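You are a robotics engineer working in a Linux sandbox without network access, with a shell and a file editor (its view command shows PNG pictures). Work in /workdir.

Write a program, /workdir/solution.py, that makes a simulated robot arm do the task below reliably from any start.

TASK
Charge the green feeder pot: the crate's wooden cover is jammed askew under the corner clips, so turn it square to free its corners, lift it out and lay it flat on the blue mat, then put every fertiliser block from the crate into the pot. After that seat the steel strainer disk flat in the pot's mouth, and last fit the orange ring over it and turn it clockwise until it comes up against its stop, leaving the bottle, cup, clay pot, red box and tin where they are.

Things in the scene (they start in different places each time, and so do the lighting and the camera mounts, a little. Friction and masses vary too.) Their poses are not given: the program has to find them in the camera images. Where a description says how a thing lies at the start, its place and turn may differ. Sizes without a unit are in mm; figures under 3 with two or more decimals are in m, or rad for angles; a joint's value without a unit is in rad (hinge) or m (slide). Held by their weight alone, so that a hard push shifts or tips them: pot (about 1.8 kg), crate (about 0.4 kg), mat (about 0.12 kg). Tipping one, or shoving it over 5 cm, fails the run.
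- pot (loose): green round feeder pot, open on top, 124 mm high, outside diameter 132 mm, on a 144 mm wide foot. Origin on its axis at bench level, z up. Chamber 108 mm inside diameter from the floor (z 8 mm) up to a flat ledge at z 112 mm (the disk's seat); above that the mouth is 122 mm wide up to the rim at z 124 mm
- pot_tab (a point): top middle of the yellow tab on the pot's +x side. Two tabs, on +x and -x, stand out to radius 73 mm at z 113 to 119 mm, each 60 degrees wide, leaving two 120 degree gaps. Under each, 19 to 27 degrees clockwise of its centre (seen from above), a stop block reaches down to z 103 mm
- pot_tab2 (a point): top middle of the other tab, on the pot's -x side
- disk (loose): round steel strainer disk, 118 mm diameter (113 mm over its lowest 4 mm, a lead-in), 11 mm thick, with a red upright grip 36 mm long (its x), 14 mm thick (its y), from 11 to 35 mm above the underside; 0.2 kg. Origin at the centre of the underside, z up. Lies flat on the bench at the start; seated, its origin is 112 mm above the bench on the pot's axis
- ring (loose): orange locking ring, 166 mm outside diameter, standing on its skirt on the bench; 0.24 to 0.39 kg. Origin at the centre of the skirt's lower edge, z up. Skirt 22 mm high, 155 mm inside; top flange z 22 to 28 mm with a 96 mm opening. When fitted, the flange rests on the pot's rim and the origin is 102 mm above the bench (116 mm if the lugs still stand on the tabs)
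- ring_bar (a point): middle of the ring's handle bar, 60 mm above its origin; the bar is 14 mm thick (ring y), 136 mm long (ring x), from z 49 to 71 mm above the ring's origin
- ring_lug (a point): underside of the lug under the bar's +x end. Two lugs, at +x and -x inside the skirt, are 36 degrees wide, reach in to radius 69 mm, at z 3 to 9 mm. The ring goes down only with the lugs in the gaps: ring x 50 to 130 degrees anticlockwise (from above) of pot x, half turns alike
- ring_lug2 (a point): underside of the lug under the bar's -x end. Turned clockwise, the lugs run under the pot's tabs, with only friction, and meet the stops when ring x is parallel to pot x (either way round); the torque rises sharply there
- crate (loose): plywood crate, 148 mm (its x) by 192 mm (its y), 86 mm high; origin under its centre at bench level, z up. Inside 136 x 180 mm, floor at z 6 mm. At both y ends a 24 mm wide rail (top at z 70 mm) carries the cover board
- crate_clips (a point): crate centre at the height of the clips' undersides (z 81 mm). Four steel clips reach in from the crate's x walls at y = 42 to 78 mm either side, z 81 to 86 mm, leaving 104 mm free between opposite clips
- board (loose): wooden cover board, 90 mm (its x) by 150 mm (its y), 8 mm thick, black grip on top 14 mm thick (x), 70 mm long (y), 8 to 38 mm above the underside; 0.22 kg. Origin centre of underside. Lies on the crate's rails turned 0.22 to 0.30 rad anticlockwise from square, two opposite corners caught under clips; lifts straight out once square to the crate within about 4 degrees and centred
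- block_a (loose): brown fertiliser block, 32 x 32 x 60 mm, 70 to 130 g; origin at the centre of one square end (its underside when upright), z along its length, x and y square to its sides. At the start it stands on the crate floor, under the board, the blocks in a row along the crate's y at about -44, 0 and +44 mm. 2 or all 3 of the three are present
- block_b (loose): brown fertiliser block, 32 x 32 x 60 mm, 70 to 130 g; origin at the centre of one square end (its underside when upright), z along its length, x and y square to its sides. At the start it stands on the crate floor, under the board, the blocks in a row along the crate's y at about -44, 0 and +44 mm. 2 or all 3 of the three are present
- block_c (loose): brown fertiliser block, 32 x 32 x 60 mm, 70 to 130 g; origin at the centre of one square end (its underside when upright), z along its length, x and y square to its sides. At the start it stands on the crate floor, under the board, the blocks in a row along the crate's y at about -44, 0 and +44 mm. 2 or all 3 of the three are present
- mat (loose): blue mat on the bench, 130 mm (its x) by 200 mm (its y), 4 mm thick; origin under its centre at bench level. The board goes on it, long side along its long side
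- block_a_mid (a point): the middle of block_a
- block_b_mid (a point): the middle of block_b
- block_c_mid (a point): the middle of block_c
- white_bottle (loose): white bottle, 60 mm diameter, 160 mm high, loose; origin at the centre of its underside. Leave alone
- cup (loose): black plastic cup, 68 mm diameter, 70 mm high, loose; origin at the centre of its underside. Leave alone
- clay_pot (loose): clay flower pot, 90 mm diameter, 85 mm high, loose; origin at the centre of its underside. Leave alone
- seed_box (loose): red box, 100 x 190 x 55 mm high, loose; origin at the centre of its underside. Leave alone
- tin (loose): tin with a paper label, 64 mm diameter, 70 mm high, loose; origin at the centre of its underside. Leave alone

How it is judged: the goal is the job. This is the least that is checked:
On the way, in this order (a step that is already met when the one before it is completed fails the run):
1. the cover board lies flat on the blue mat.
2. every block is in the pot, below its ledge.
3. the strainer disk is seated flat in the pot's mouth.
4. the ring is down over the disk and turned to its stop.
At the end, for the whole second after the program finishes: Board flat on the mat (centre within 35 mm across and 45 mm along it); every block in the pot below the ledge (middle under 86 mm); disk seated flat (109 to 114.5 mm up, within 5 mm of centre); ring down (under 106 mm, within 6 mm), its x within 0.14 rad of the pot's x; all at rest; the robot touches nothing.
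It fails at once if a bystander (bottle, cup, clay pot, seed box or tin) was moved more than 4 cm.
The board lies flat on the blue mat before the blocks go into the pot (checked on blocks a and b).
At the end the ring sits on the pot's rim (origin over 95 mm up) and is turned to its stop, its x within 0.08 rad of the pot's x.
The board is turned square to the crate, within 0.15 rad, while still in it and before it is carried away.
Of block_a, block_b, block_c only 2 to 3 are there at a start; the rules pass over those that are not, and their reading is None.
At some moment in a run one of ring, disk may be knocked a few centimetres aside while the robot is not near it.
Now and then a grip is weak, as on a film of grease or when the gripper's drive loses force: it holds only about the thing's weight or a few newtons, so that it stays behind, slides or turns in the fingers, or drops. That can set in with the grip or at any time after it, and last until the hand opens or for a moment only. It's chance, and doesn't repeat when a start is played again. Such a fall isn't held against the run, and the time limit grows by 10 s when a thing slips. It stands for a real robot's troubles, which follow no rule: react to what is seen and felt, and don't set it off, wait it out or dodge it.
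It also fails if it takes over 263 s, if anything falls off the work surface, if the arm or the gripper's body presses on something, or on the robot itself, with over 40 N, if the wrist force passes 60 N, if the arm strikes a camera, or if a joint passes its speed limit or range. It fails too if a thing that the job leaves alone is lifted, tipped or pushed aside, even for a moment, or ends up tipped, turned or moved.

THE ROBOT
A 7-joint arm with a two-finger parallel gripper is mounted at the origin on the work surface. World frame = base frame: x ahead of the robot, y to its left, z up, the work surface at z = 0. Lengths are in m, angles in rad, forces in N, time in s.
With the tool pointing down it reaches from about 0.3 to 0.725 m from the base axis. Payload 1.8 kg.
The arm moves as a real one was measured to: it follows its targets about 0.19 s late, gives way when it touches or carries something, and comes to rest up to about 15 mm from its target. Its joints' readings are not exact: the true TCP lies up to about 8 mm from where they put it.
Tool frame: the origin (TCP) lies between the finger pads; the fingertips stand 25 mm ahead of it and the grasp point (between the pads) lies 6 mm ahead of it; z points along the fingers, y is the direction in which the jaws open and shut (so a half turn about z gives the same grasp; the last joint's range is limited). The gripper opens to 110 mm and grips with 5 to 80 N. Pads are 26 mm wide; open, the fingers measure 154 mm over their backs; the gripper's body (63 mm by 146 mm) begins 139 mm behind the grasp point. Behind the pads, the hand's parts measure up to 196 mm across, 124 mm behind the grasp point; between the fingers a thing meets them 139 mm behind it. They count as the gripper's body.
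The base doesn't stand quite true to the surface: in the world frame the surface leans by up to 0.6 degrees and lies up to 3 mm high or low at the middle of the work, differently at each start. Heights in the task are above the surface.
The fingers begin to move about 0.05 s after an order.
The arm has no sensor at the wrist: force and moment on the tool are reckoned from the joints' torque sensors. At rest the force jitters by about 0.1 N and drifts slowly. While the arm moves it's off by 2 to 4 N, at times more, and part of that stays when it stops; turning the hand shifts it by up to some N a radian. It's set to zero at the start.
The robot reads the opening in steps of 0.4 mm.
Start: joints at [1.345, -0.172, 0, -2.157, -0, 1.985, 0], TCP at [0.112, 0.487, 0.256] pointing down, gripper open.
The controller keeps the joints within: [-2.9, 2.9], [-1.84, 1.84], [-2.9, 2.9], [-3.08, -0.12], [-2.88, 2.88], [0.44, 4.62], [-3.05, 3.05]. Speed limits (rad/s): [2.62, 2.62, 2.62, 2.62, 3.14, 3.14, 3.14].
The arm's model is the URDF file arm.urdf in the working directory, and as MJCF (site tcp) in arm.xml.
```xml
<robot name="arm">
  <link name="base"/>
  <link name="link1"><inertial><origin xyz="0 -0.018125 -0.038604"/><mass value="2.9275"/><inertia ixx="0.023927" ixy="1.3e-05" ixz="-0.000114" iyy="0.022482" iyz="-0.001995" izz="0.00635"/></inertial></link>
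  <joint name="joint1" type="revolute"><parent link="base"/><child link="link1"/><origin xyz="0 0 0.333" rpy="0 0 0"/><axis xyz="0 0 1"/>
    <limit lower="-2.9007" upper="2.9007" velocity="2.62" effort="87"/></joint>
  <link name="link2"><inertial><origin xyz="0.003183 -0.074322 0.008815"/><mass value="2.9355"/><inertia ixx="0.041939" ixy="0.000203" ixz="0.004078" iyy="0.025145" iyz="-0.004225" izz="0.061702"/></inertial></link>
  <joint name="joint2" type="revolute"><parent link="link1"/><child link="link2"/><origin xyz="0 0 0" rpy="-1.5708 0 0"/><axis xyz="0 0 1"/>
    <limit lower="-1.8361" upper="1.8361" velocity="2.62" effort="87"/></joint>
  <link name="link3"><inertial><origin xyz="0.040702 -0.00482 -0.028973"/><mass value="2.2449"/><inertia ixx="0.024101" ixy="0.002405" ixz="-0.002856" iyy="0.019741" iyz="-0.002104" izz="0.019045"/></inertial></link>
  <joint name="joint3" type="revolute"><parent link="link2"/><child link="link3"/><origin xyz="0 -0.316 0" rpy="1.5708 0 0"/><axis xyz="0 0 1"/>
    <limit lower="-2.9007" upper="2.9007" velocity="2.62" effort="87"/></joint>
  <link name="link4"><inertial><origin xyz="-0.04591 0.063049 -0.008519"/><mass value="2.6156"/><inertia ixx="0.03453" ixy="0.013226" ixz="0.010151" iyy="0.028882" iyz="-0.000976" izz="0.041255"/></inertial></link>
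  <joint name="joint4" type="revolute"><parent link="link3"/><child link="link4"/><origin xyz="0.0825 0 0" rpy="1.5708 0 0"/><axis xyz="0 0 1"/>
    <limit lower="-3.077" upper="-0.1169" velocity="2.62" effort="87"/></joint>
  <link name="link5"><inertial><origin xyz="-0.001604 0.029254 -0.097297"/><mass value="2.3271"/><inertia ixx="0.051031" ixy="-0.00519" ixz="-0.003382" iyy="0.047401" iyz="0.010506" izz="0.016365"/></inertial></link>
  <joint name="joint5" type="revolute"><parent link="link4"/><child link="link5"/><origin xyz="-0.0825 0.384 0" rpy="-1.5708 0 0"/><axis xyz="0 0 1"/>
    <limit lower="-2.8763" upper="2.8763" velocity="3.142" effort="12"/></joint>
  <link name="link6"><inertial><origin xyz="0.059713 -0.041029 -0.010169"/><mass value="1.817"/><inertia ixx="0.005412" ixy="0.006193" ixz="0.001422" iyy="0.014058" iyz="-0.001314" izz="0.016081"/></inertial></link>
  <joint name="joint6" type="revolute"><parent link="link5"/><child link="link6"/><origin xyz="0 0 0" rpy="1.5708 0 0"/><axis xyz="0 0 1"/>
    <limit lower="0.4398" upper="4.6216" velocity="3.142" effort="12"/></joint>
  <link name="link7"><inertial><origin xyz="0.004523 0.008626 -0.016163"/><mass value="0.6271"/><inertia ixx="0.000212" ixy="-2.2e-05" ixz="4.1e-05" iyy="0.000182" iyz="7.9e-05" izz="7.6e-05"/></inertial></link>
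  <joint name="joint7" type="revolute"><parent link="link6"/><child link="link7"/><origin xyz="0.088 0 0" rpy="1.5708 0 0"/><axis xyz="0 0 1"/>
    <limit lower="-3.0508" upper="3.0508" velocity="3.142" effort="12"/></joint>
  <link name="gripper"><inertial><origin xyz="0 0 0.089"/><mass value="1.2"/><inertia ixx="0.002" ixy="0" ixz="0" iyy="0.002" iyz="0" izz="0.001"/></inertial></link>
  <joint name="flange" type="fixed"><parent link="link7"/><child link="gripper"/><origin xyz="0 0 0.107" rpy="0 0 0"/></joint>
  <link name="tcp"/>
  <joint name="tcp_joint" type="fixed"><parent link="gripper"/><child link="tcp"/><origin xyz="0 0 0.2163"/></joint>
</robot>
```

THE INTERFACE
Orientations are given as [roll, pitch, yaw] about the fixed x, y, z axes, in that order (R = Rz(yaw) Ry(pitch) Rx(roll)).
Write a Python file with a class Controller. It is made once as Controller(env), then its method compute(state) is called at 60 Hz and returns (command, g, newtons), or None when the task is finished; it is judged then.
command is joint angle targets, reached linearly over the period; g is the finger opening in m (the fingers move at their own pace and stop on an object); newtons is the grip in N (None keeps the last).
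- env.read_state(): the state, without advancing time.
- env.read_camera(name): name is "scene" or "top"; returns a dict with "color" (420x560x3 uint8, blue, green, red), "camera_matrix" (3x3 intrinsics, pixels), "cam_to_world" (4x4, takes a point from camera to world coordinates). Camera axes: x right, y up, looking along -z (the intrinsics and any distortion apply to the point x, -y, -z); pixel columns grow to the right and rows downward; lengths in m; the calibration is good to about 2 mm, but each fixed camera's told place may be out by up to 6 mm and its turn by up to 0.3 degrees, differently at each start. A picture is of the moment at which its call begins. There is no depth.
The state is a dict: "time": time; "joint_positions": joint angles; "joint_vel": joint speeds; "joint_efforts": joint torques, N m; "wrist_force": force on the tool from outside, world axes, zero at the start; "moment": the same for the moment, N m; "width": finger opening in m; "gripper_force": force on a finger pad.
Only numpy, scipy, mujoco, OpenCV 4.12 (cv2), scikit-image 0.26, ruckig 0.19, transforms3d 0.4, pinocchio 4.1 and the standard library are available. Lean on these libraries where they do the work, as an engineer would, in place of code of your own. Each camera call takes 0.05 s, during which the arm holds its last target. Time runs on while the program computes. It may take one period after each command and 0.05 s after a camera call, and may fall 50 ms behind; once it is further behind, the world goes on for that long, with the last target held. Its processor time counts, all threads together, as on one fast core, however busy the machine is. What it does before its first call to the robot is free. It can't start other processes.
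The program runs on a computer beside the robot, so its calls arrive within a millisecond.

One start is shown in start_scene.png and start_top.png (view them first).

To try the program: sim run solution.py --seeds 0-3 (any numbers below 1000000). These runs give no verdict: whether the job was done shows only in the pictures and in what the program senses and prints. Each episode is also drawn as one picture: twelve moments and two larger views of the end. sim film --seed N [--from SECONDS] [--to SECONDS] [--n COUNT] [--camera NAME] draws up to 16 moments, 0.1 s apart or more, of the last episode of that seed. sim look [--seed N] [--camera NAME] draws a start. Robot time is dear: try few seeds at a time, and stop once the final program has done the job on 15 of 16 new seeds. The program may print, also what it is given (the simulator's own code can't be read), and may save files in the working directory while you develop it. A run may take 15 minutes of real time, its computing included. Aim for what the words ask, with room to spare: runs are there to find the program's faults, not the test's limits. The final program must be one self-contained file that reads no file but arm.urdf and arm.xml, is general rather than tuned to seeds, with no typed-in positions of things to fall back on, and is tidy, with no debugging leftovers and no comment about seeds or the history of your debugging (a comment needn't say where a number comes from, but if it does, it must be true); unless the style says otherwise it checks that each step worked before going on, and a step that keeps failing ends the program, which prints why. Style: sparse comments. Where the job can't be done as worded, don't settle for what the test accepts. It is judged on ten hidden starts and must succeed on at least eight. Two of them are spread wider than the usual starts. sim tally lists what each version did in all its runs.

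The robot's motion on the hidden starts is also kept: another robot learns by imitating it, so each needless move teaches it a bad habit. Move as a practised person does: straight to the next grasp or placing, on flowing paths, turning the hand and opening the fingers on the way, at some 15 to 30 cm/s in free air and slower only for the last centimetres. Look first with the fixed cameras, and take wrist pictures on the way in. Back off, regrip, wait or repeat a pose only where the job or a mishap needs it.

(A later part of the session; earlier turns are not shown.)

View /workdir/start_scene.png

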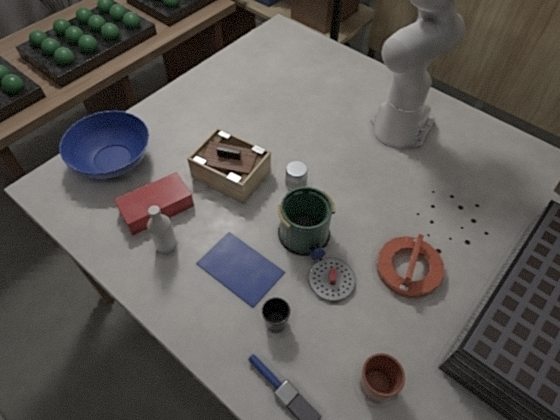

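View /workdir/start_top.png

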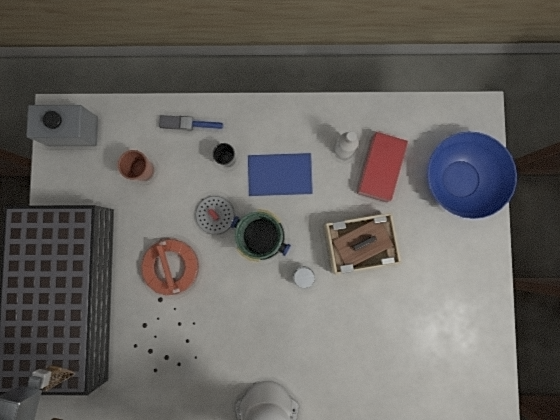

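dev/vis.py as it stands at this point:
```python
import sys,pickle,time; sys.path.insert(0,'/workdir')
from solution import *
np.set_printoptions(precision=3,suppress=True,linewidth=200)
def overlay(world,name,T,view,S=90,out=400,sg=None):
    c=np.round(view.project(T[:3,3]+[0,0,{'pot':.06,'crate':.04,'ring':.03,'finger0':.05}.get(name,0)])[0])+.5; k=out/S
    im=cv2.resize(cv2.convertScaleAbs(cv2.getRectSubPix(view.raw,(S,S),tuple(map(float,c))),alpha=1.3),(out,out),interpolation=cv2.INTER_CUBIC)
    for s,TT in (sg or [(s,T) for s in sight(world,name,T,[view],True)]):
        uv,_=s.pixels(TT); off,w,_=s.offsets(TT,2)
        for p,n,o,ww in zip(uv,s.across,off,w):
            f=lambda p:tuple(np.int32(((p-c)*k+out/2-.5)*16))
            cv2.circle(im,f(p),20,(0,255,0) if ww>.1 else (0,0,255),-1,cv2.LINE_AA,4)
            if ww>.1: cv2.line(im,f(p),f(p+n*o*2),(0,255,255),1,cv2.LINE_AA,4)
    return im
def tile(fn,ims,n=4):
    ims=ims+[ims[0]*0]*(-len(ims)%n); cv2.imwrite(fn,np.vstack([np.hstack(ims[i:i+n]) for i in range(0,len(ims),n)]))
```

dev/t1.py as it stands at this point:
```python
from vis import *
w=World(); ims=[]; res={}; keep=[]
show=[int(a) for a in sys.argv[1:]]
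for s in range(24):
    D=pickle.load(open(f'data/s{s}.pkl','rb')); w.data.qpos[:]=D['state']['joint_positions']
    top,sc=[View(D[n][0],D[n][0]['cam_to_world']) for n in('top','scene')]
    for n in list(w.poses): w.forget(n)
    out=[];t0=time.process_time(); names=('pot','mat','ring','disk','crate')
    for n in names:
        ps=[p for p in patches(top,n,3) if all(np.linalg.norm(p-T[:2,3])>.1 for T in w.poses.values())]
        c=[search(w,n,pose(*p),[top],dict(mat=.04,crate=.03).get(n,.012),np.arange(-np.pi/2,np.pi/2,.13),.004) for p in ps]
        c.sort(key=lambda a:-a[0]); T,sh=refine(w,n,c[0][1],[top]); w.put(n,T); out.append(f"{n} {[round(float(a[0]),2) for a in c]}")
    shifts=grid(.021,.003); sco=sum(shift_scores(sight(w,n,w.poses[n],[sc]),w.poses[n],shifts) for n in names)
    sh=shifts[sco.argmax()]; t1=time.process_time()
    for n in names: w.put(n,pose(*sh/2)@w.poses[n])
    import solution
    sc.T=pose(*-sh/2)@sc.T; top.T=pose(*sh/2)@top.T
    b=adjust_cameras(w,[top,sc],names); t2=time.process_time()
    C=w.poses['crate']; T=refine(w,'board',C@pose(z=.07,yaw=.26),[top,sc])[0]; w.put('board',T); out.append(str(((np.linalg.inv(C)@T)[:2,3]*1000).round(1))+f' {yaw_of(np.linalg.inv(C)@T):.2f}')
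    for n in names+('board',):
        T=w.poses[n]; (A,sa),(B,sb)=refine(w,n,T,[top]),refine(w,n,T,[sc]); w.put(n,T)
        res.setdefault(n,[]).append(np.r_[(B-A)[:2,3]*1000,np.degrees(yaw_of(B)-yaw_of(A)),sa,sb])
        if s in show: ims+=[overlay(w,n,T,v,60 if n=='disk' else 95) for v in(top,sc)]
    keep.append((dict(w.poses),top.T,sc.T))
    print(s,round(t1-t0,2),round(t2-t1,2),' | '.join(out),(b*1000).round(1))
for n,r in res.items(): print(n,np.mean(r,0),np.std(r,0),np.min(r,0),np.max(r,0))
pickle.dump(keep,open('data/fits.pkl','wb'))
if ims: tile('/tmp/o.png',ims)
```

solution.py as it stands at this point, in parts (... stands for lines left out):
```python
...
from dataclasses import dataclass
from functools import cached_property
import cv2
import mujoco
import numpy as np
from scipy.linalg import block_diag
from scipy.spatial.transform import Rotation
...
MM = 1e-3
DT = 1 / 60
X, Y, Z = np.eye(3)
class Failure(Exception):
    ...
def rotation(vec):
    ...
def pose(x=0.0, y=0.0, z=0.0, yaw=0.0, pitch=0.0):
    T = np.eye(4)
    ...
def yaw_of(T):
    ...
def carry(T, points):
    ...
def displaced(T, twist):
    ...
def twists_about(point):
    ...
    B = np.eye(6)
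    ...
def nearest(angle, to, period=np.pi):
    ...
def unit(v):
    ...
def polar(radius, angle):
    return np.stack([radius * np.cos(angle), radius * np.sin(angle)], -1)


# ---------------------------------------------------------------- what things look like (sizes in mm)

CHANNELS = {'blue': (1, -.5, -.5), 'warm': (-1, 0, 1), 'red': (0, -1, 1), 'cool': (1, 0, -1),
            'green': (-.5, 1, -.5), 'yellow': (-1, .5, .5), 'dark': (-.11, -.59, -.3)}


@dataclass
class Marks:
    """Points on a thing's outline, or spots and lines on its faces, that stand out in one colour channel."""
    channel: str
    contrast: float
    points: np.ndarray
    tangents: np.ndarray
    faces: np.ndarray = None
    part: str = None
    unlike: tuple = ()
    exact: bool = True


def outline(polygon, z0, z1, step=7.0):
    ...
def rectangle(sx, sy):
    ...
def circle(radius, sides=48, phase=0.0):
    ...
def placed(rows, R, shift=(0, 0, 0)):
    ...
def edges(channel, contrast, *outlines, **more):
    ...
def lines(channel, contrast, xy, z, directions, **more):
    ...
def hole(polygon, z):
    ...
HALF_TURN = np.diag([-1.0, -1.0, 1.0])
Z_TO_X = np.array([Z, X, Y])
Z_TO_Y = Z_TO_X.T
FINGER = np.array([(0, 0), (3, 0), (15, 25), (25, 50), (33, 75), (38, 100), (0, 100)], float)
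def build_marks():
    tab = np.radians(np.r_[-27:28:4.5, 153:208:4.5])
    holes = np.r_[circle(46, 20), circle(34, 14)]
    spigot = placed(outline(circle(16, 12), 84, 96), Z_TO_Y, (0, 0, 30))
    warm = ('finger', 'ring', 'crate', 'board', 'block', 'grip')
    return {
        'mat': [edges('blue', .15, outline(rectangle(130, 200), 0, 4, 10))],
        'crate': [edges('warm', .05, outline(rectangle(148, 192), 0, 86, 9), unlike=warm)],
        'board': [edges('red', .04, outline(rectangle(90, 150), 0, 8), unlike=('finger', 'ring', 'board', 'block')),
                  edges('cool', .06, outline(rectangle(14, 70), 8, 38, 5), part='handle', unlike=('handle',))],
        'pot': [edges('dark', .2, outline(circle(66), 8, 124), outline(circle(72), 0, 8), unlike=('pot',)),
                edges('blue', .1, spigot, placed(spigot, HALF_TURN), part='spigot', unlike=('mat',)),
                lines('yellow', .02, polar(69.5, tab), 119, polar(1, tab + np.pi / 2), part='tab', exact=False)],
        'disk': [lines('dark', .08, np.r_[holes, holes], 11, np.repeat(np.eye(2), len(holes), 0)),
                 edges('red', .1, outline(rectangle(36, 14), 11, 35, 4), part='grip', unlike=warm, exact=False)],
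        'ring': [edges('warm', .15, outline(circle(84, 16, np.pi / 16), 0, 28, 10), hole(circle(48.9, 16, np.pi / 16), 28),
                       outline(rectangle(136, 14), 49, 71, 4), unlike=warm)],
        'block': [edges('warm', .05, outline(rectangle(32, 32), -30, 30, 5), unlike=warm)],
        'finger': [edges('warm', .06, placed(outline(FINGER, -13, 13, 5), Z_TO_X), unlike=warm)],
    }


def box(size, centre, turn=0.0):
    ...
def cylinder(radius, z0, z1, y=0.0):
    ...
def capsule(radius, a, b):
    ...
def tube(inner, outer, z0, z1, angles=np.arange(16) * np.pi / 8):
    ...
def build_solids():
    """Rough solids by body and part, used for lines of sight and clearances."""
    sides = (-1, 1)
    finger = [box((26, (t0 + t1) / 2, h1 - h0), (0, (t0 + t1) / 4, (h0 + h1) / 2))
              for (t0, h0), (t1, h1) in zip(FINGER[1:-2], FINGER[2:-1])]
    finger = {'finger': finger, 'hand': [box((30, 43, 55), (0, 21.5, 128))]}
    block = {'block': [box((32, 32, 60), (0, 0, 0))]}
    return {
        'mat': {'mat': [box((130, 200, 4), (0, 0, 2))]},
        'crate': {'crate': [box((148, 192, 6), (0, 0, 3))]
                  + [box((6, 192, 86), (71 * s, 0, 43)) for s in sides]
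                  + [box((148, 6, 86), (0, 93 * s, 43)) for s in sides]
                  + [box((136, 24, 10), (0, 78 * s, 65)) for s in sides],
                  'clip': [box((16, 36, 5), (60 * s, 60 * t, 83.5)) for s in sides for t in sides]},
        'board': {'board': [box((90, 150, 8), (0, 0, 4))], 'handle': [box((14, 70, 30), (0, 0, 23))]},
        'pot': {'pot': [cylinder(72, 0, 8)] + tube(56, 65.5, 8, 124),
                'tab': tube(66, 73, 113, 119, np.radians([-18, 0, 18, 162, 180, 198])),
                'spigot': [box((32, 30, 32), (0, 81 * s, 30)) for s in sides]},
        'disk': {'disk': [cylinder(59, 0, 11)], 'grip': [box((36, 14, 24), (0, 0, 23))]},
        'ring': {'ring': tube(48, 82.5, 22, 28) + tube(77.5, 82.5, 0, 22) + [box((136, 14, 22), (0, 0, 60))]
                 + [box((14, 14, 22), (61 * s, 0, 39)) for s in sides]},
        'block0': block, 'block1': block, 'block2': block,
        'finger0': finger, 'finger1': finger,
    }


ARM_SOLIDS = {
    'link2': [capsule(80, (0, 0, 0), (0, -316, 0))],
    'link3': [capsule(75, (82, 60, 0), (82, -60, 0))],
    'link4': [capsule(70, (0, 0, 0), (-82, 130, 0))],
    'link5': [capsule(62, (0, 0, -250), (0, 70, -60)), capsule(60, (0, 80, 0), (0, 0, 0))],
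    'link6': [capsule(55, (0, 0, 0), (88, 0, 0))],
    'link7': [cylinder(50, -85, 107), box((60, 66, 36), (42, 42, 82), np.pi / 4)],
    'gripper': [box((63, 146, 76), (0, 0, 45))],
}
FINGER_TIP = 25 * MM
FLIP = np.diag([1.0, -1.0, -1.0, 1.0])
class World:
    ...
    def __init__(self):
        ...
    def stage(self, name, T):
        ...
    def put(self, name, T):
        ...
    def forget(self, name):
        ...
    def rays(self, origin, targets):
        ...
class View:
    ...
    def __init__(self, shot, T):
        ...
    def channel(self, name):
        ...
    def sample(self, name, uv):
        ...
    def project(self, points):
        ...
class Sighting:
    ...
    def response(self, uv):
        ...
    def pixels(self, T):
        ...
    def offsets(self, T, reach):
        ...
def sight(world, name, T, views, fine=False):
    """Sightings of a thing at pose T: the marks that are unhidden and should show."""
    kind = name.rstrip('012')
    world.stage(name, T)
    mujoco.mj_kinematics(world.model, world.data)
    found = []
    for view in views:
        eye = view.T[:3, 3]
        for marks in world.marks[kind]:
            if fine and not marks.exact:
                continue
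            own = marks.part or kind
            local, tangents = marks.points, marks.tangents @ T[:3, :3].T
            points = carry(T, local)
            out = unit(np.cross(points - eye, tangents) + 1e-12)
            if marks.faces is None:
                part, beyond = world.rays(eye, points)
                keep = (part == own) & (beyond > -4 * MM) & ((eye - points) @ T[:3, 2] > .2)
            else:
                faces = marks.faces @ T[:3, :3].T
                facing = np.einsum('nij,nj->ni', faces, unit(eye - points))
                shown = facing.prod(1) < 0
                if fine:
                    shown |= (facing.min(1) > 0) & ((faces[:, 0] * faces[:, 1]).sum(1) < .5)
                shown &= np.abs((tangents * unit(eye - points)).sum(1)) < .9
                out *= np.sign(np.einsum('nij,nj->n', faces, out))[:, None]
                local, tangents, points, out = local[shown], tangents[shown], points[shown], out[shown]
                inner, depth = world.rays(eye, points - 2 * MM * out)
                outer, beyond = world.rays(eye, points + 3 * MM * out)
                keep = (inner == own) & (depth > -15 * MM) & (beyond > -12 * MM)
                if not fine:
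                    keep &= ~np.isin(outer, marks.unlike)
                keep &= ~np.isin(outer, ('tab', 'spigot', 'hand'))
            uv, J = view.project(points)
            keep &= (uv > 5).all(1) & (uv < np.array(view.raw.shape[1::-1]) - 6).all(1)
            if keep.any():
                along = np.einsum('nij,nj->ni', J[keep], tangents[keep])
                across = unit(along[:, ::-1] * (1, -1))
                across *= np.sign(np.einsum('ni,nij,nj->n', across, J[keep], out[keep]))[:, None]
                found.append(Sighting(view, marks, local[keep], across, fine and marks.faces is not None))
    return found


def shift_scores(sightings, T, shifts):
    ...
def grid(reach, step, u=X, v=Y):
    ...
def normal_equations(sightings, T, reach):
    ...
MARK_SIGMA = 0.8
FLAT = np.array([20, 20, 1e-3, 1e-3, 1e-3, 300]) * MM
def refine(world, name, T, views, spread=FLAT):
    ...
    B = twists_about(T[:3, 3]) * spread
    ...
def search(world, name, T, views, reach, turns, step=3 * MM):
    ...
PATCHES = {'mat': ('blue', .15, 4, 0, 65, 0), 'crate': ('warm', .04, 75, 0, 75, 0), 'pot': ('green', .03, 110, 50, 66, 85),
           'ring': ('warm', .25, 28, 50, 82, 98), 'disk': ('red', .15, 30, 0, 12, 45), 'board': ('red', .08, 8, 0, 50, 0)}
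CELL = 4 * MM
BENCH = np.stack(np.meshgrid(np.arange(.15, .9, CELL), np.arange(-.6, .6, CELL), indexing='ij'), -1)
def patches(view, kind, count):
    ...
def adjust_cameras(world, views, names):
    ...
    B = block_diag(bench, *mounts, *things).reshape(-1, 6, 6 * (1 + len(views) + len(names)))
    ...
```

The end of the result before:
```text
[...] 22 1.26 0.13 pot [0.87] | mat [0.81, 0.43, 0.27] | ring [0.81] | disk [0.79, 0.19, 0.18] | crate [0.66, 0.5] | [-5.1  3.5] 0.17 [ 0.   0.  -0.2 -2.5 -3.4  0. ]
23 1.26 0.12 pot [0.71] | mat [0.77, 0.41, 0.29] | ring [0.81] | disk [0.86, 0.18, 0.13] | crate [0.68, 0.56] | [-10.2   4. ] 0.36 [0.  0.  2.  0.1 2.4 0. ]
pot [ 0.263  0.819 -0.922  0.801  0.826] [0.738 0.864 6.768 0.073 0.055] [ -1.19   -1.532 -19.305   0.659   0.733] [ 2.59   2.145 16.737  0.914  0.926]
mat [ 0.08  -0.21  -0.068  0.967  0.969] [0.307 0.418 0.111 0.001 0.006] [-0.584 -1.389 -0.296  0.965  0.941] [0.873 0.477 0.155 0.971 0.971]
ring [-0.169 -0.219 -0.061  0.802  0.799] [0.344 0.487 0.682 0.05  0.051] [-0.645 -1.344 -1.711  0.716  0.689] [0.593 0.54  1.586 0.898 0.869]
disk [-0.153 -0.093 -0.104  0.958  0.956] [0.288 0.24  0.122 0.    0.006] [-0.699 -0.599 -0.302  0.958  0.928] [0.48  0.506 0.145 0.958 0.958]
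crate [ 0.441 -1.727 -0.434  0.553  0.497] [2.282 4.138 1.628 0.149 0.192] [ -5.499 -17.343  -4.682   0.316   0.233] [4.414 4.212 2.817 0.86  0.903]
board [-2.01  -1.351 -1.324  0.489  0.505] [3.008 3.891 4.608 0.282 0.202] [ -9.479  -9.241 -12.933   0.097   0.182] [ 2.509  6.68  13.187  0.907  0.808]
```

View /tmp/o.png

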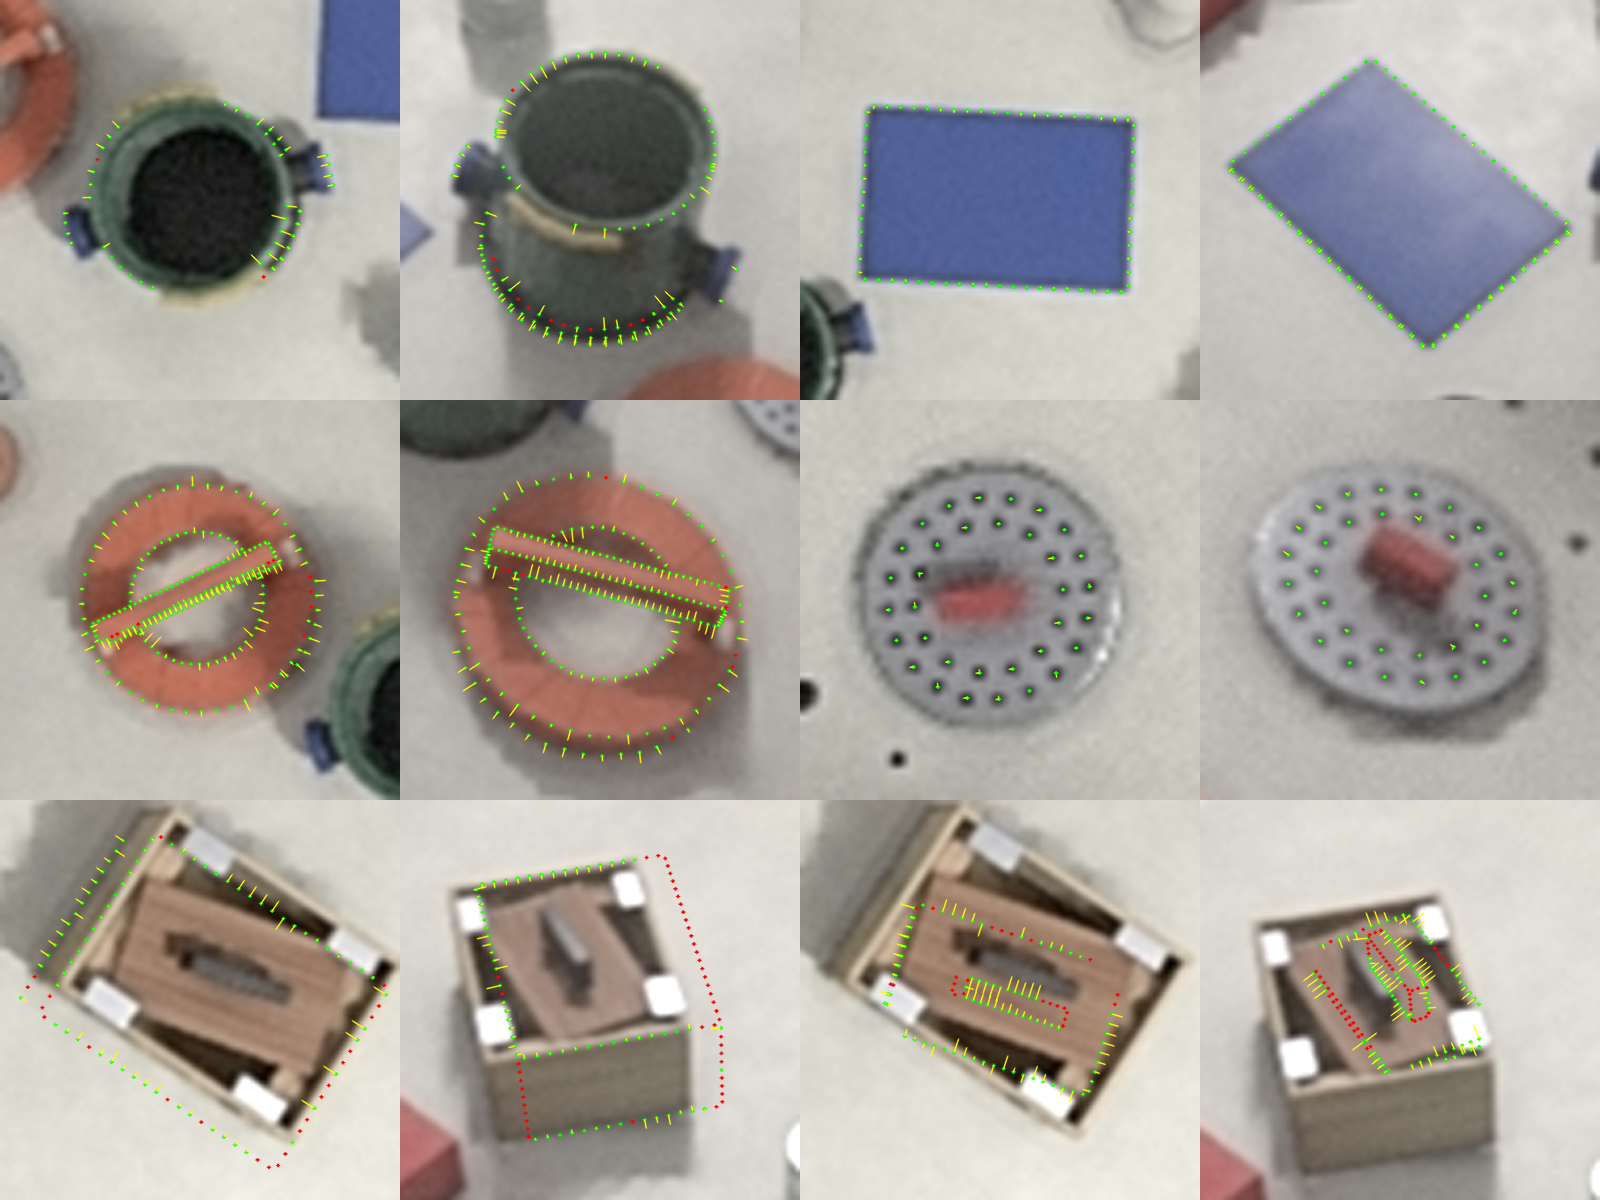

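```bash
cd /workdir; python - <<'E'
s=open('solution.py').read()
s=s.replace("""        'crate': [edges('warm', .05, outline(rectangle(148, 192), 0, 86, 9), unlike=warm)],
""","""        'crate': [edges('warm', .05, outline(rectangle(148, 192), 0, 86, 9), unlike=warm),
                  edges('bright', .12, hole(rectangle(136, 180), 86)),
                  edges('cool', .05, *clips, part='clip', unlike=('clip', 'none'), exact=False)],
""")
s=s.replace("""    warm = ('finger'""","""    clips = [placed(outline(rectangle(20, 36), 81, 86), np.eye(3), (x, y, 0)) for x in (-62, 62) for y in (-60, 60)]
    warm = ('finger'""")
s=s.replace("'dark': (-.11, -.59, -.3)","'dark': (-.11, -.59, -.3), 'bright': (.11, .59, .3)")
s=s.replace("[box((16, 36, 5), (60 * s","[box((20, 36, 5.4), (62 * s")
s=s.replace("keep &= ~np.isin(outer, ('tab', 'spigot', 'hand'))","keep &= ~np.isin(outer, ('tab', 'spigot', 'hand', 'clip'))")
open('solution.py','w').write(s)
t=open('dev/t1.py').read()
t=t.replace("""    for n in names:
        ps=""","""    for n in names:
        if n=='crate':
            shifts=grid(.021,.003); sco=sum(shift_scores(sight(w,n,w.poses[n],[sc]),w.poses[n],shifts) for n in names[:4])
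            sh=shifts[sco.argmax()]
            for k in names[:4]: w.put(k,pose(*sh/2)@w.poses[k])
            sc.T=pose(*-sh/2)@sc.T; top.T=pose(*sh/2)@top.T
        ps=""").replace("pose(*p),[top],","pose(*p),[top,sc] if n=='crate' else [top],").replace("refine(w,n,c[0][1],[top])","refine(w,n,c[0][1],[top,sc] if n=='crate' else [top])")
a=t.index("    shifts=grid(.021,.003); sco=sum(shift_scores(sight(w,n,w.poses[n],[sc]),w.poses[n],shifts) for n in names)\n"); b=t.index("    b=adjust")
t=t[:a]+"    t1=time.process_time()\n"+t[b:]
open('dev/t1.py','w').write(t)
E
python dev/t1.py 8
cat > dev/t3.py <<'E'
from vis import *
from scipy.optimize import minimize
keep=pickle.load(open('data/fits.pkl','rb')); VS=[]
for s,(P,Tt,Ts) in enumerate(keep):
    D=pickle.load(open(f'data/s{s}.pkl','rb')); VS.append((P,[View(D['top'][0],Tt),View(D['scene'][0],Ts)]))
# yaw from tabs, then average pictures on planes in the pot's frame
acc={}
for P,vs in VS:
    T=P['pot']; a=np.radians(np.arange(360)); y=vs[0].sample('yellow',vs[0].project(np.c_[polar(.0695,a)+T[:2,3],np.full(360,.119)])[0][None])[0]
    y=y[:180]+y[180:]; c=np.array([np.roll(y,30-k)[:61].sum() for k in range(180)]); yaw=nearest(np.radians(c.argmax()),0)
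    print(round(np.degrees(yaw)),round(np.degrees(nearest(yaw_of(T),yaw)-yaw),1),end=' | ')
    T=pose(*T[:3,3],yaw); g=np.arange(-110,110,.5)/1000; A,B=np.meshgrid(g,-g)
    for key,v,pts in [('top z.035',vs[0],np.dstack([A,B,A*0+.035])),('top z.124',vs[0],np.dstack([A,B,A*0+.124])),('sc z.124',vs[1],np.dstack([A,B,A*0+.124])),('sc z0',vs[1],np.dstack([A,B,A*0])),('sc y',vs[1],np.dstack([A,A*0+.096,B+.05])),('sc z.035',vs[1],np.dstack([A,B,A*0+.035]))]:
        acc.setdefault(key,[]).append(cv2.remap(v.raw,v.project(carry(T,pts))[0].astype(np.float32),None,cv2.INTER_CUBIC))
ims=[]
for k,a in acc.items():
    im=cv2.convertScaleAbs(np.mean(a,0),alpha=1.5); im[20::40,::4]=255; im[::4,20::40]=255; cv2.putText(im,k,(5,15),0,.5,(0,0,255)); ims.append(im)
tile('/tmp/o2.png',ims,3)
E
python dev/t3.py
```

View /tmp/o.png

View /tmp/o2.png

```text
0 1.59 0.1 pot [0.8] | mat [0.82, 0.44, 0.24] | ring [0.86, 0.2] | disk [0.92, 0.17, 0.15] | crate [0.89, 0.31] | [0.4 3.2] 0.21 [-0.   0.  -1.1 -6.3 -1.9 -0. ]
1 1.48 0.13 pot [0.83] | mat [0.82, 0.43, 0.27] | ring [0.83, 0.25] | disk [0.9, 0.21, 0.18] | crate [0.89, 0.33] | [ 0.3 -3.3] 0.27 [ 0.   0.   1.3 -4.5 -2.3  0. ]
2 1.33 0.09 pot [0.86] | mat [0.73, 0.4, 0.2] | ring [0.76] | disk [0.91, 0.16, 0.14] | crate [0.84, 0.28] | [-1.3  0.8] 0.22 [ 0.   0.   0.6 -8.8 -3.5  0. ]
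3 1.5 0.12 pot [0.86] | mat [0.75, 0.4, 0.24] | ring [0.83] | disk [0.77, 0.17, 0.16] | crate [0.84, 0.35] | [ 0.3 -3.1] 0.24 [ 0.   0.   3.8 -2.7  4.1 -0. ]
4 2.05 0.12 pot [0.8] | mat [0.76, 0.4, 0.32] | ring [0.84, 0.18] | disk [0.82, 0.18, 0.17] | crate [0.85, 0.3] | [1.1 1. ] 0.26 [-0.  -0.  -2.3  0.3 -4.9 -0. ]
5 1.87 0.14 pot [0.83] | mat [0.75, 0.48, 0.26] | ring [0.81] | disk [0.77, 0.17, 0.17] | crate [0.91, 0.37] | [-2.3  3.6] 0.22 [ 0.  -0.   1.1 -7.4 -1.8 -0. ]
6 2.06 0.14 pot [0.79] | mat [0.63, 0.34, 0.25] | ring [0.85, 0.18] | disk [0.81, 0.22, 0.17] | crate [0.87, 0.3] | [ 1.  -3.4] 0.28 [-0.  -0.  -3.4 -3.1 -6.1 -0. ]
7 2.02 0.15 pot [0.86] | mat [0.81, 0.42, 0.28] | ring [0.8] | disk [0.74, 0.18, 0.16] | crate [0.82, 0.36] | [0.7 0.4] 0.22 [-0.   0.   1.9 -6.9  1.5  0. ]
8 1.77 0.13 pot [0.81] | mat [0.74, 0.43, 0.28] | ring [0.82] | disk [0.88, 0.19, 0.18] | crate [0.77, 0.32] | [-1.9 -1.6] 0.24 [ 0.   0.  -0.   0.9 -2.3  0. ]
9 1.99 0.14 pot [0.81] | mat [0.77, 0.43, 0.25] | ring [0.8] | disk [0.92, 0.16, 0.16] | crate [0.9, 0.38] | [-3.2  0.2] 0.21 [-0.   0.  -1.4 -2.1 -6.   0. ]
10 2.02 0.13 pot [0.82] | mat [0.79, 0.28, 0.24] | ring [0.71] | disk [0.64, 0.19, 0.18] | crate [0.87, 0.3] | [-0.1  2.6] 0.25 [-0.   0.  -1.5 -6.2 -4.8  0. ]
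11 2.05 0.13 pot [0.78] | mat [0.8, 0.42, 0.31] | ring [0.72, 0.19] | disk [0.82, 0.23, 0.12] | crate [0.73, 0.31] | [1.3 0.4] 0.26 [ 0.   0.   1.3 -0.  -2.4  0. ]
12 1.97 0.14 pot [0.71] | mat [0.82, 0.3, 0.3] | ring [0.85] | disk [0.83, 0.24, 0.17] | crate [0.83, 0.34] | [2. 2.] 0.25 [ 0.   0.   4.   1.8  3.  -0. ]
13 1.94 0.14 pot [0.85] | mat [0.73, 0.4, 0.24] | ring [0.77] | disk [0.9, 0.16] | crate [0.85, 0.32] | [1.5 2.7] 0.26 [ 0.   0.  -1.3 -3.5 -4.2 -0. ]
14 2.04 0.14 pot [0.84] | mat [0.76, 0.27, 0.25] | ring [0.82] | disk [0.82, 0.16, 0.15] | crate [0.81, 0.31] | [0.3 0.1] 0.21 [ 0.   0.   3.2 -1.5  2.6  0. ]
15 1.72 0.09 pot [0.78] | mat [0.74, 0.27, 0.27] | ring [0.78] | disk [0.79, 0.15, 0.15] | crate [0.83, 0.33] | [0.8 2.8] 0.28 [ 0.   0.   1.7 -8.2 -1.6  0. ]
16 1.88 0.1 pot [0.76] | mat [0.83, 0.5, 0.29] | ring [0.84] | disk [0.9, 0.26, 0.19] | crate [0.87, 0.31] | [-1.5  0.7] 0.27 [ 0.   0.   0.9 -1.5  0.3  0. ]
17 1.83 0.11 pot [0.79] | mat [0.66, 0.36, 0.21] | ring [0.76] | disk [0.82, 0.19, 0.15] | crate [0.83, 0.34] | [ 0.4 -3.7] 0.25 [ 0.   0.  -0.2 -7.4 -2.8 -0. ]
18 1.98 0.15 pot [0.81] | mat [0.8, 0.31, 0.27] | ring [0.84] | disk [0.9, 0.31, 0.19] | crate [0.9, 0.33] | [-0.4 -3.2] 0.28 [ 0.   0.   3.9 -6.5  2.5  0. ]
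19 1.93 0.13 pot [0.75] | mat [0.74, 0.28, 0.27] | ring [0.78] | disk [0.86, 0.22, 0.16] | crate [0.89, 0.4] | [-0.7  1.8] 0.25 [ 0.   0.   2.4 -4.2  0.8  0. ]
20 1.62 0.11 pot [0.83] | mat [0.8, 0.42, 0.3] | ring [0.79] | disk [0.87, 0.16, 0.13] | crate [0.83, 0.31] | [ 0.5 -1.8] 0.24 [ 0.   0.   1.9  5.   3.4 -0. ]
21 2.11 0.16 pot [0.74] | mat [0.66, 0.35, 0.26] | ring [0.75] | disk [0.71, 0.19, 0.17] | crate [0.83, 0.29] | [2.1 0.6] 0.27 [ 0.   0.  -1.5 -2.  -3.1  0. ]
22 2.1 0.16 pot [0.87] | mat [0.81, 0.43, 0.27] | ring [0.81] | disk [0.79, 0.19, 0.18] | crate [0.88, 0.34] | [-1.7  0.2] 0.22 [ 0.   0.  -1.2 -2.2 -5.   0. ]
23 2.0 0.15 pot [0.71] | mat [0.77, 0.41, 0.29] | ring [0.81] | disk [0.86, 0.18, 0.13] | crate [0.87, 0.34] | [ 0.9 -0.3] 0.25 [ 0.   0.   1.2 -0.8  0.7 -0. ]
pot [ 0.366  0.914 -2.666  0.803  0.823] [0.708 0.816 4.279 0.084 0.061] [ -0.933  -1.581 -12.036   0.614   0.676] [2.392 2.071 5.499 0.915 0.918]
mat [ 0.164  0.122 -0.043  0.967  0.969] [0.279 0.316 0.104 0.002 0.006] [-0.52  -0.696 -0.254  0.966  0.941] [0.669 0.633 0.243 0.971 0.971]
ring [-0.102 -0.229 -0.005  0.799  0.799] [0.387 0.525 0.664 0.05  0.054] [-0.646 -1.508 -1.429  0.716  0.683] [0.671 0.633 1.647 0.888 0.878]
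disk [-0.145 -0.14  -0.08   0.958  0.956] [0.262 0.203 0.12  0.    0.009] [-0.56  -0.508 -0.236  0.958  0.913] [0.396 0.345 0.155 0.958 0.958]
crate [-0.319 -0.406 -0.118  0.832  0.769] [0.34  0.319 0.254 0.065 0.052] [-1.141 -0.978 -0.525  0.728  0.663] [0.286 0.141 0.642 0.962 0.872]
board [-0.523 -0.481 -0.785  0.836  0.757] [0.69  1.009 0.883 0.054 0.046] [-1.803 -2.179 -2.974  0.725  0.691] [0.781 1.612 0.751 0.938 0.854]
-28 -1.3 | 26 -6.6 | -23 1.3 | 5 -1.8 | -24 -3.0 | -12 -1.0 | -7 -0.3 | -16 -2.1 | 17 -4.4 | 16 -2.1 | -20 -0.0 | -27 1.2 | -18 -0.2 | -14 -0.7 | 21 -0.1 | -26 -1.2 | -8 -4.8 | -7 -4.8 | -25 1.1 | -25 -1.3 | 1 -6.1 | -24 -0.3 | 9 -2.9 | -22 -15.5 |
```

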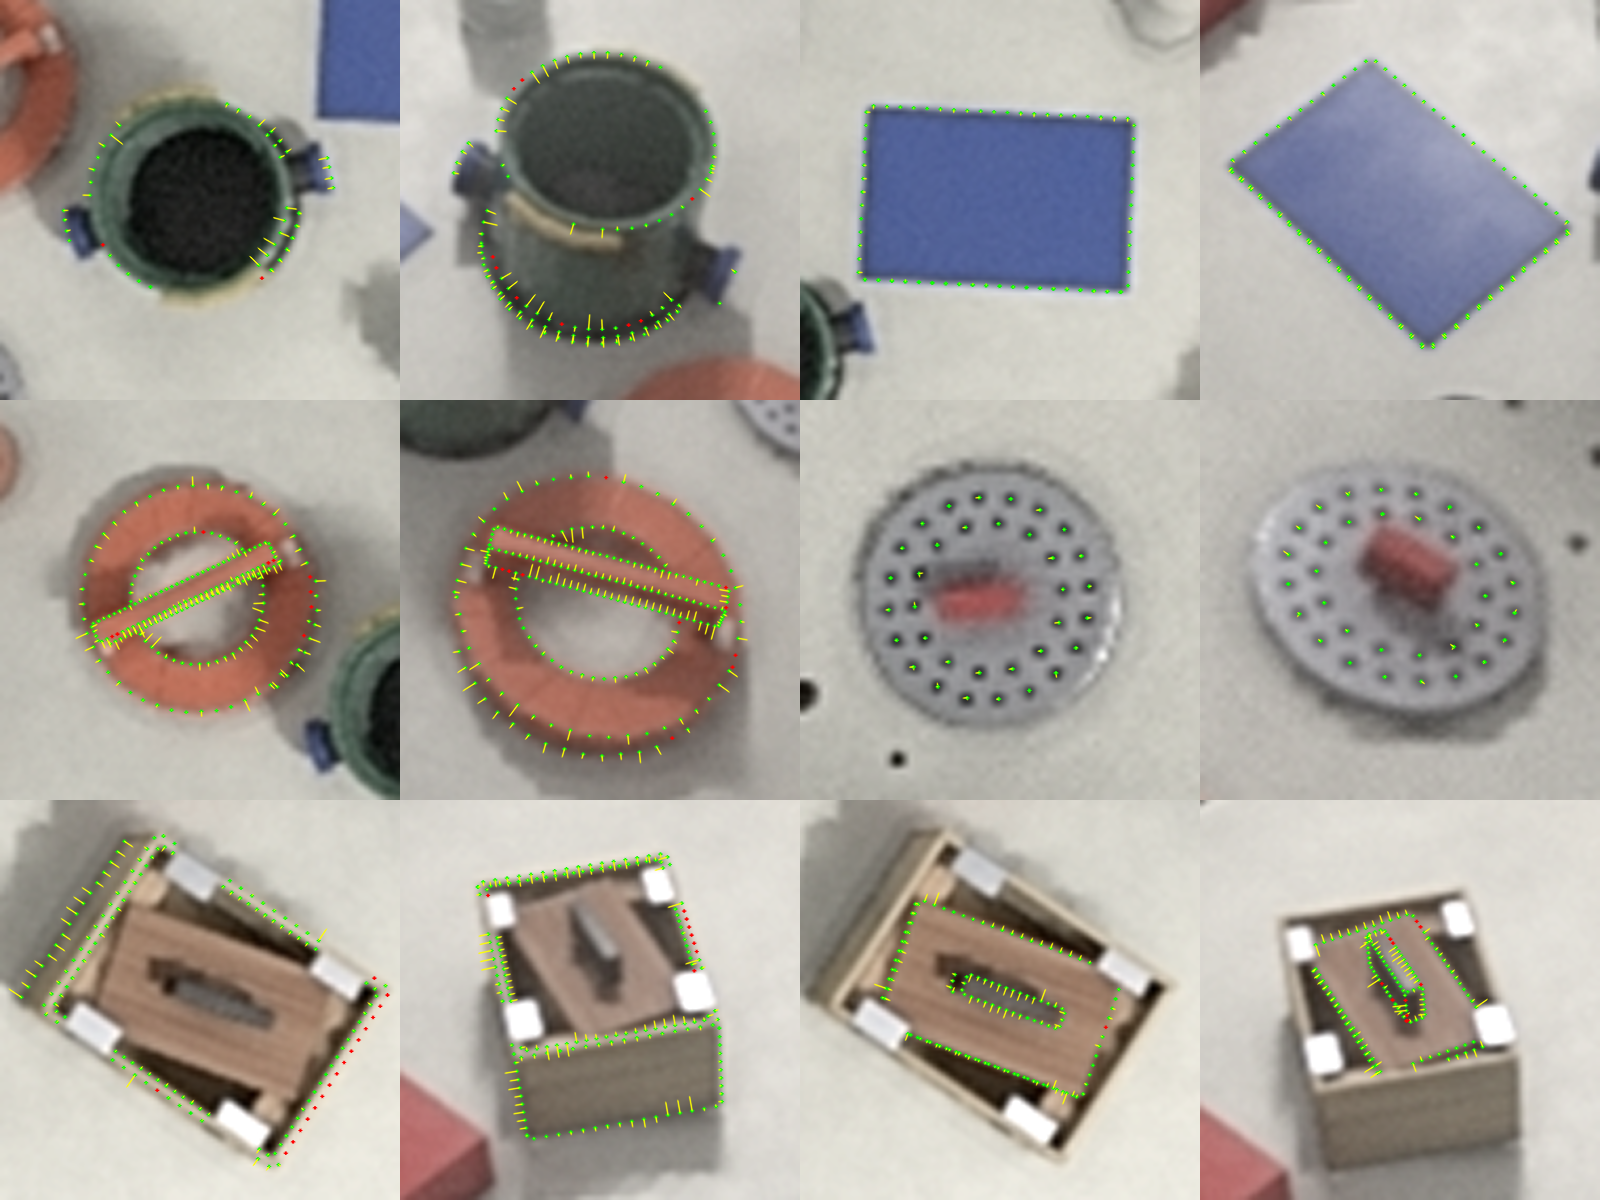

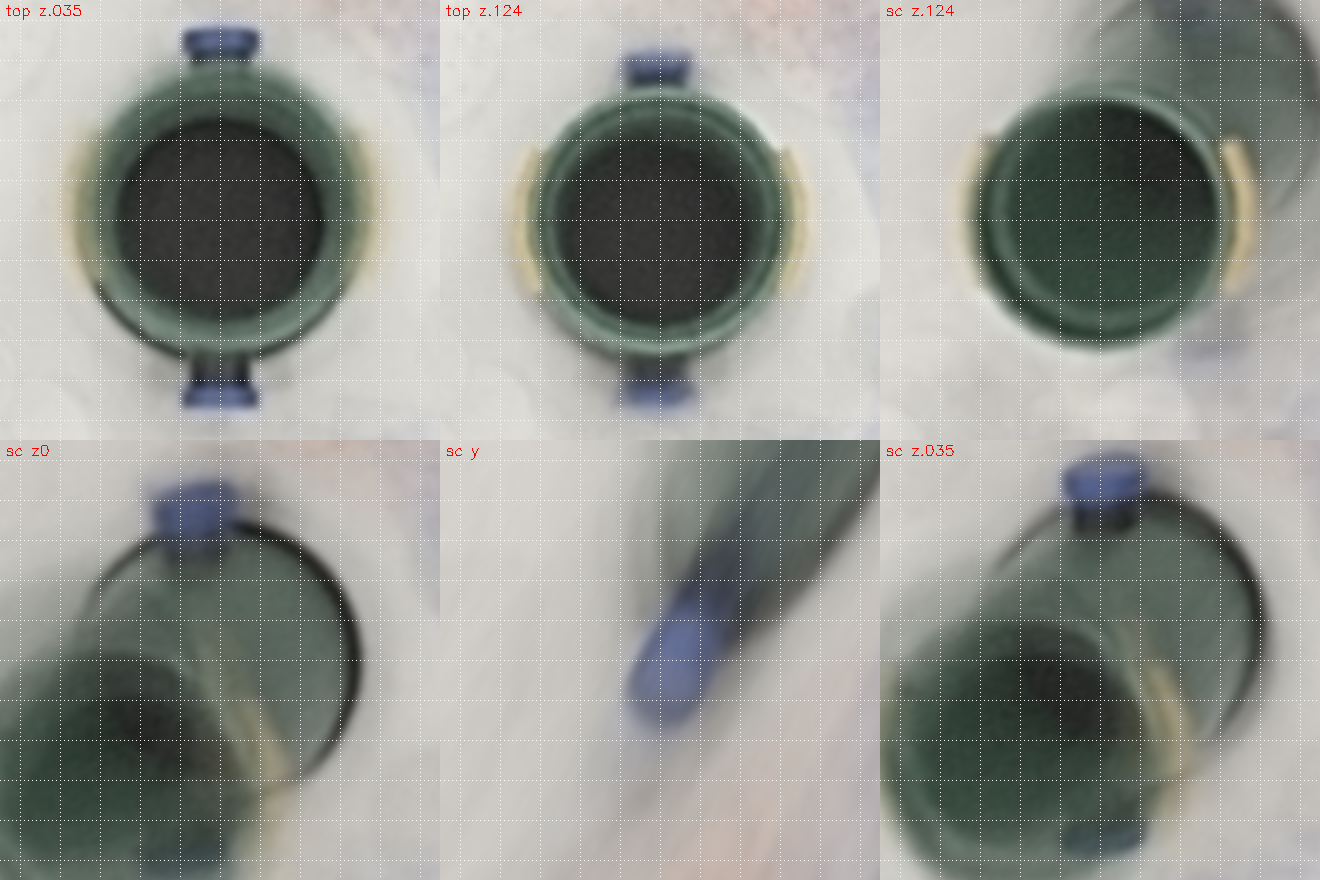

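```bash
cd /workdir; python - <<'E'
s=open('solution.py').read()
s=s.replace("""    spigot = placed(outline(circle(16, 12), 84, 96), Z_TO_Y, (0, 0, 30))
""","""    spigot = placed(outline(circle(19, 16), 82, 94), Z_TO_Y, (0, 0, 30))
    wall = outline(circle(65.5), 8, 124)
    wall = wall[wall[:, 0, 2] > 20]
""")
s=s.replace("""edges('dark', .2, outline(circle(66), 8, 124), outline(circle(72), 0, 8), unlike=('pot',)),
""","""edges('dark', .2, wall, outline(circle(72), 0, 8), unlike=('pot',), creases=False),
                edges('bright', .08, hole(circle(61), 124), hole(circle(54), 8)),
""")
s=s.replace("part='spigot', unlike=('mat',))","part='spigot', unlike=('mat',), creases=False)")
s=s.replace("    exact: bool = True\n","    exact: bool = True\n    creases: bool = True\n")
s=s.replace("                if fine:\n                    shown","                if fine and marks.creases:\n                    shown")
s=s.replace("(depth > -15 * MM)","(depth > -35 * MM)")
s=s.replace("tube(56, 65.5, 8, 124)","tube(54, 65, 8, 112) + tube(61, 65, 112, 124)").replace("[box((32, 30, 32), (0, 81 * s, 30))","[box((38, 12, 38), (0, 88 * s, 30)) for s in sides] + [box((28, 16, 28), (0, 74 * s, 30))")
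open('solution.py','w').write(s)
E
python dev/t1.py 8 | tail -6
cat > dev/t4.py <<'E'
from vis import *
keep=pickle.load(open('data/fits.pkl','rb')); w=World(); R={}
for s,(P,Tt,Ts) in enumerate(keep):
    D=pickle.load(open(f'data/s{s}.pkl','rb')); vs=[View(D['top'][0],Tt),View(D['scene'][0],Ts)]; w.data.qpos[:]=D['state']['joint_positions']
    for n,T in P.items(): w.put(n,T)
    for n in('pot','ring'):
      for vn,v in zip('ts',vs):
        for sg in sight(w,n,P[n],[v],True):
            o,ww,A=sg.offsets(P[n],2); o=o/np.linalg.norm(A[:,:3],axis=1)*1000
            for p,oo,x in zip(sg.local*1000,o,ww):
                r=np.hypot(*p[:2]); key=(n,vn,sg.marks.part or '',round(r) if not sg.marks.part and not(n=='ring' and p[2]>30) else round(abs(p[1])) if n=='pot' else 0,round(p[2]) if abs(p[2]-round(p[2]))<1e-6 and not sg.marks.part else -1)
                if x>.3: R.setdefault(key,[]).append(oo)
for k in sorted(R):
    if len(R[k])>80: print(k,len(R[k]),np.percentile(R[k],[25,50,75]).round(2))
E
python dev/t4.py; python dev/t3.py
```

```text
pot [-1.01  -0.33  -0.502  0.745  0.76 ] [0.365 0.351 1.874 0.054 0.041] [-1.701 -0.858 -4.283  0.672  0.694] [-0.23   0.479  5.552  0.847  0.835]
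mat [ 0.325  0.427 -0.034  0.967  0.969] [0.291 0.331 0.108 0.002 0.006] [-0.287 -0.195 -0.269  0.966  0.941] [0.862 0.952 0.26  0.971 0.971]
ring [ 0.092 -0.072  0.015  0.799  0.795] [0.487 0.564 0.656 0.05  0.052] [-0.872 -1.121 -1.612  0.722  0.702] [1.09  1.105 1.621 0.884 0.881]
disk [ 0.068 -0.011 -0.065  0.958  0.956] [0.282 0.249 0.127 0.    0.009] [-0.542 -0.492 -0.263  0.958  0.913] [0.641 0.738 0.178 0.958 0.958]
crate [-0.184 -0.156 -0.108  0.819  0.771] [0.31  0.342 0.254 0.059 0.052] [-0.87  -0.809 -0.526  0.735  0.658] [0.428 0.635 0.634 0.939 0.872]
board [-0.373 -0.374 -0.834  0.826  0.754] [0.658 1.182 0.86  0.06  0.046] [-1.575 -3.228 -2.941  0.718  0.692] [0.96  1.926 0.696 0.93  0.835]
('pot', 's', '', 54, 8) 176 [-1.65 -0.7   0.23]
('pot', 's', '', 61, 124) 1049 [-2.09 -0.38  0.65]
('pot', 's', '', 65, 124) 375 [-2.4  -1.3  -0.39]
('pot', 's', '', 66, -1) 382 [-1.01 -0.09  0.58]
('pot', 's', '', 72, 0) 431 [-0.69 -0.38 -0.04]
('pot', 's', '', 72, 8) 108 [0.52 1.09 1.6 ]
('pot', 's', 'spigot', 94, -1) 195 [-0.76 -0.17  0.28]
('pot', 't', '', 54, 8) 436 [-1.93 -0.84 -0.17]
('pot', 't', '', 61, 124) 981 [-2.3  -0.37  0.39]
('pot', 't', '', 65, 124) 447 [-1.33 -0.14  0.8 ]
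('pot', 't', '', 72, 0) 171 [-0.14  0.18  0.62]
('pot', 't', '', 72, 8) 104 [0.18 0.78 1.69]
('pot', 't', 'spigot', 85, -1) 94 [-2.44 -1.29 -0.47]
('pot', 't', 'spigot', 91, -1) 96 [-0.57 -0.    0.62]
('pot', 't', 'spigot', 94, -1) 269 [-0.86 -0.35  0.1 ]
('ring', 's', '', 0, -1) 290 [-1.15 -0.43  0.47]
('ring', 's', '', 0, 49) 793 [-2.02 -1.36 -0.36]
('ring', 's', '', 0, 71) 1705 [-1.08 -0.42  0.18]
('ring', 's', '', 48, 28) 896 [-0.63  0.09  0.99]
('ring', 's', '', 82, 0) 156 [0.5  1.02 1.64]
('ring', 's', '', 82, 28) 338 [1.01 1.75 2.39]
('ring', 's', '', 83, 0) 322 [-0.06  0.43  1.31]
('ring', 's', '', 83, 28) 690 [-0.28  0.38  1.2 ]
('ring', 't', '', 0, 49) 813 [-1.65 -0.89 -0.17]
('ring', 't', '', 0, 71) 1748 [-1.59 -0.59  0.96]
('ring', 't', '', 48, 28) 951 [-0.9  -0.05  0.96]
('ring', 't', '', 82, 0) 161 [-2.28  1.24  2.49]
('ring', 't', '', 82, 28) 348 [0.42 1.56 2.4 ]
('ring', 't', '', 83, 0) 321 [-1.83  0.84  2.08]
('ring', 't', '', 83, 28) 720 [-0.87  0.05  1.03]
-28 -0.1 | 26 -0.3 | -23 -0.4 | 5 -0.2 | -24 -0.3 | -12 -0.4 | -7 -0.3 | -16 0.0 | 17 -0.8 | 16 -0.2 | -20 -0.1 | -27 -0.3 | -18 -0.7 | -14 0.5 | 21 -0.1 | -26 -0.5 | -8 -0.7 | -7 -0.9 | -25 0.9 | -25 -0.1 | 1 0.2 | -24 0.4 | 9 -0.6 | -22 -0.8 |
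```

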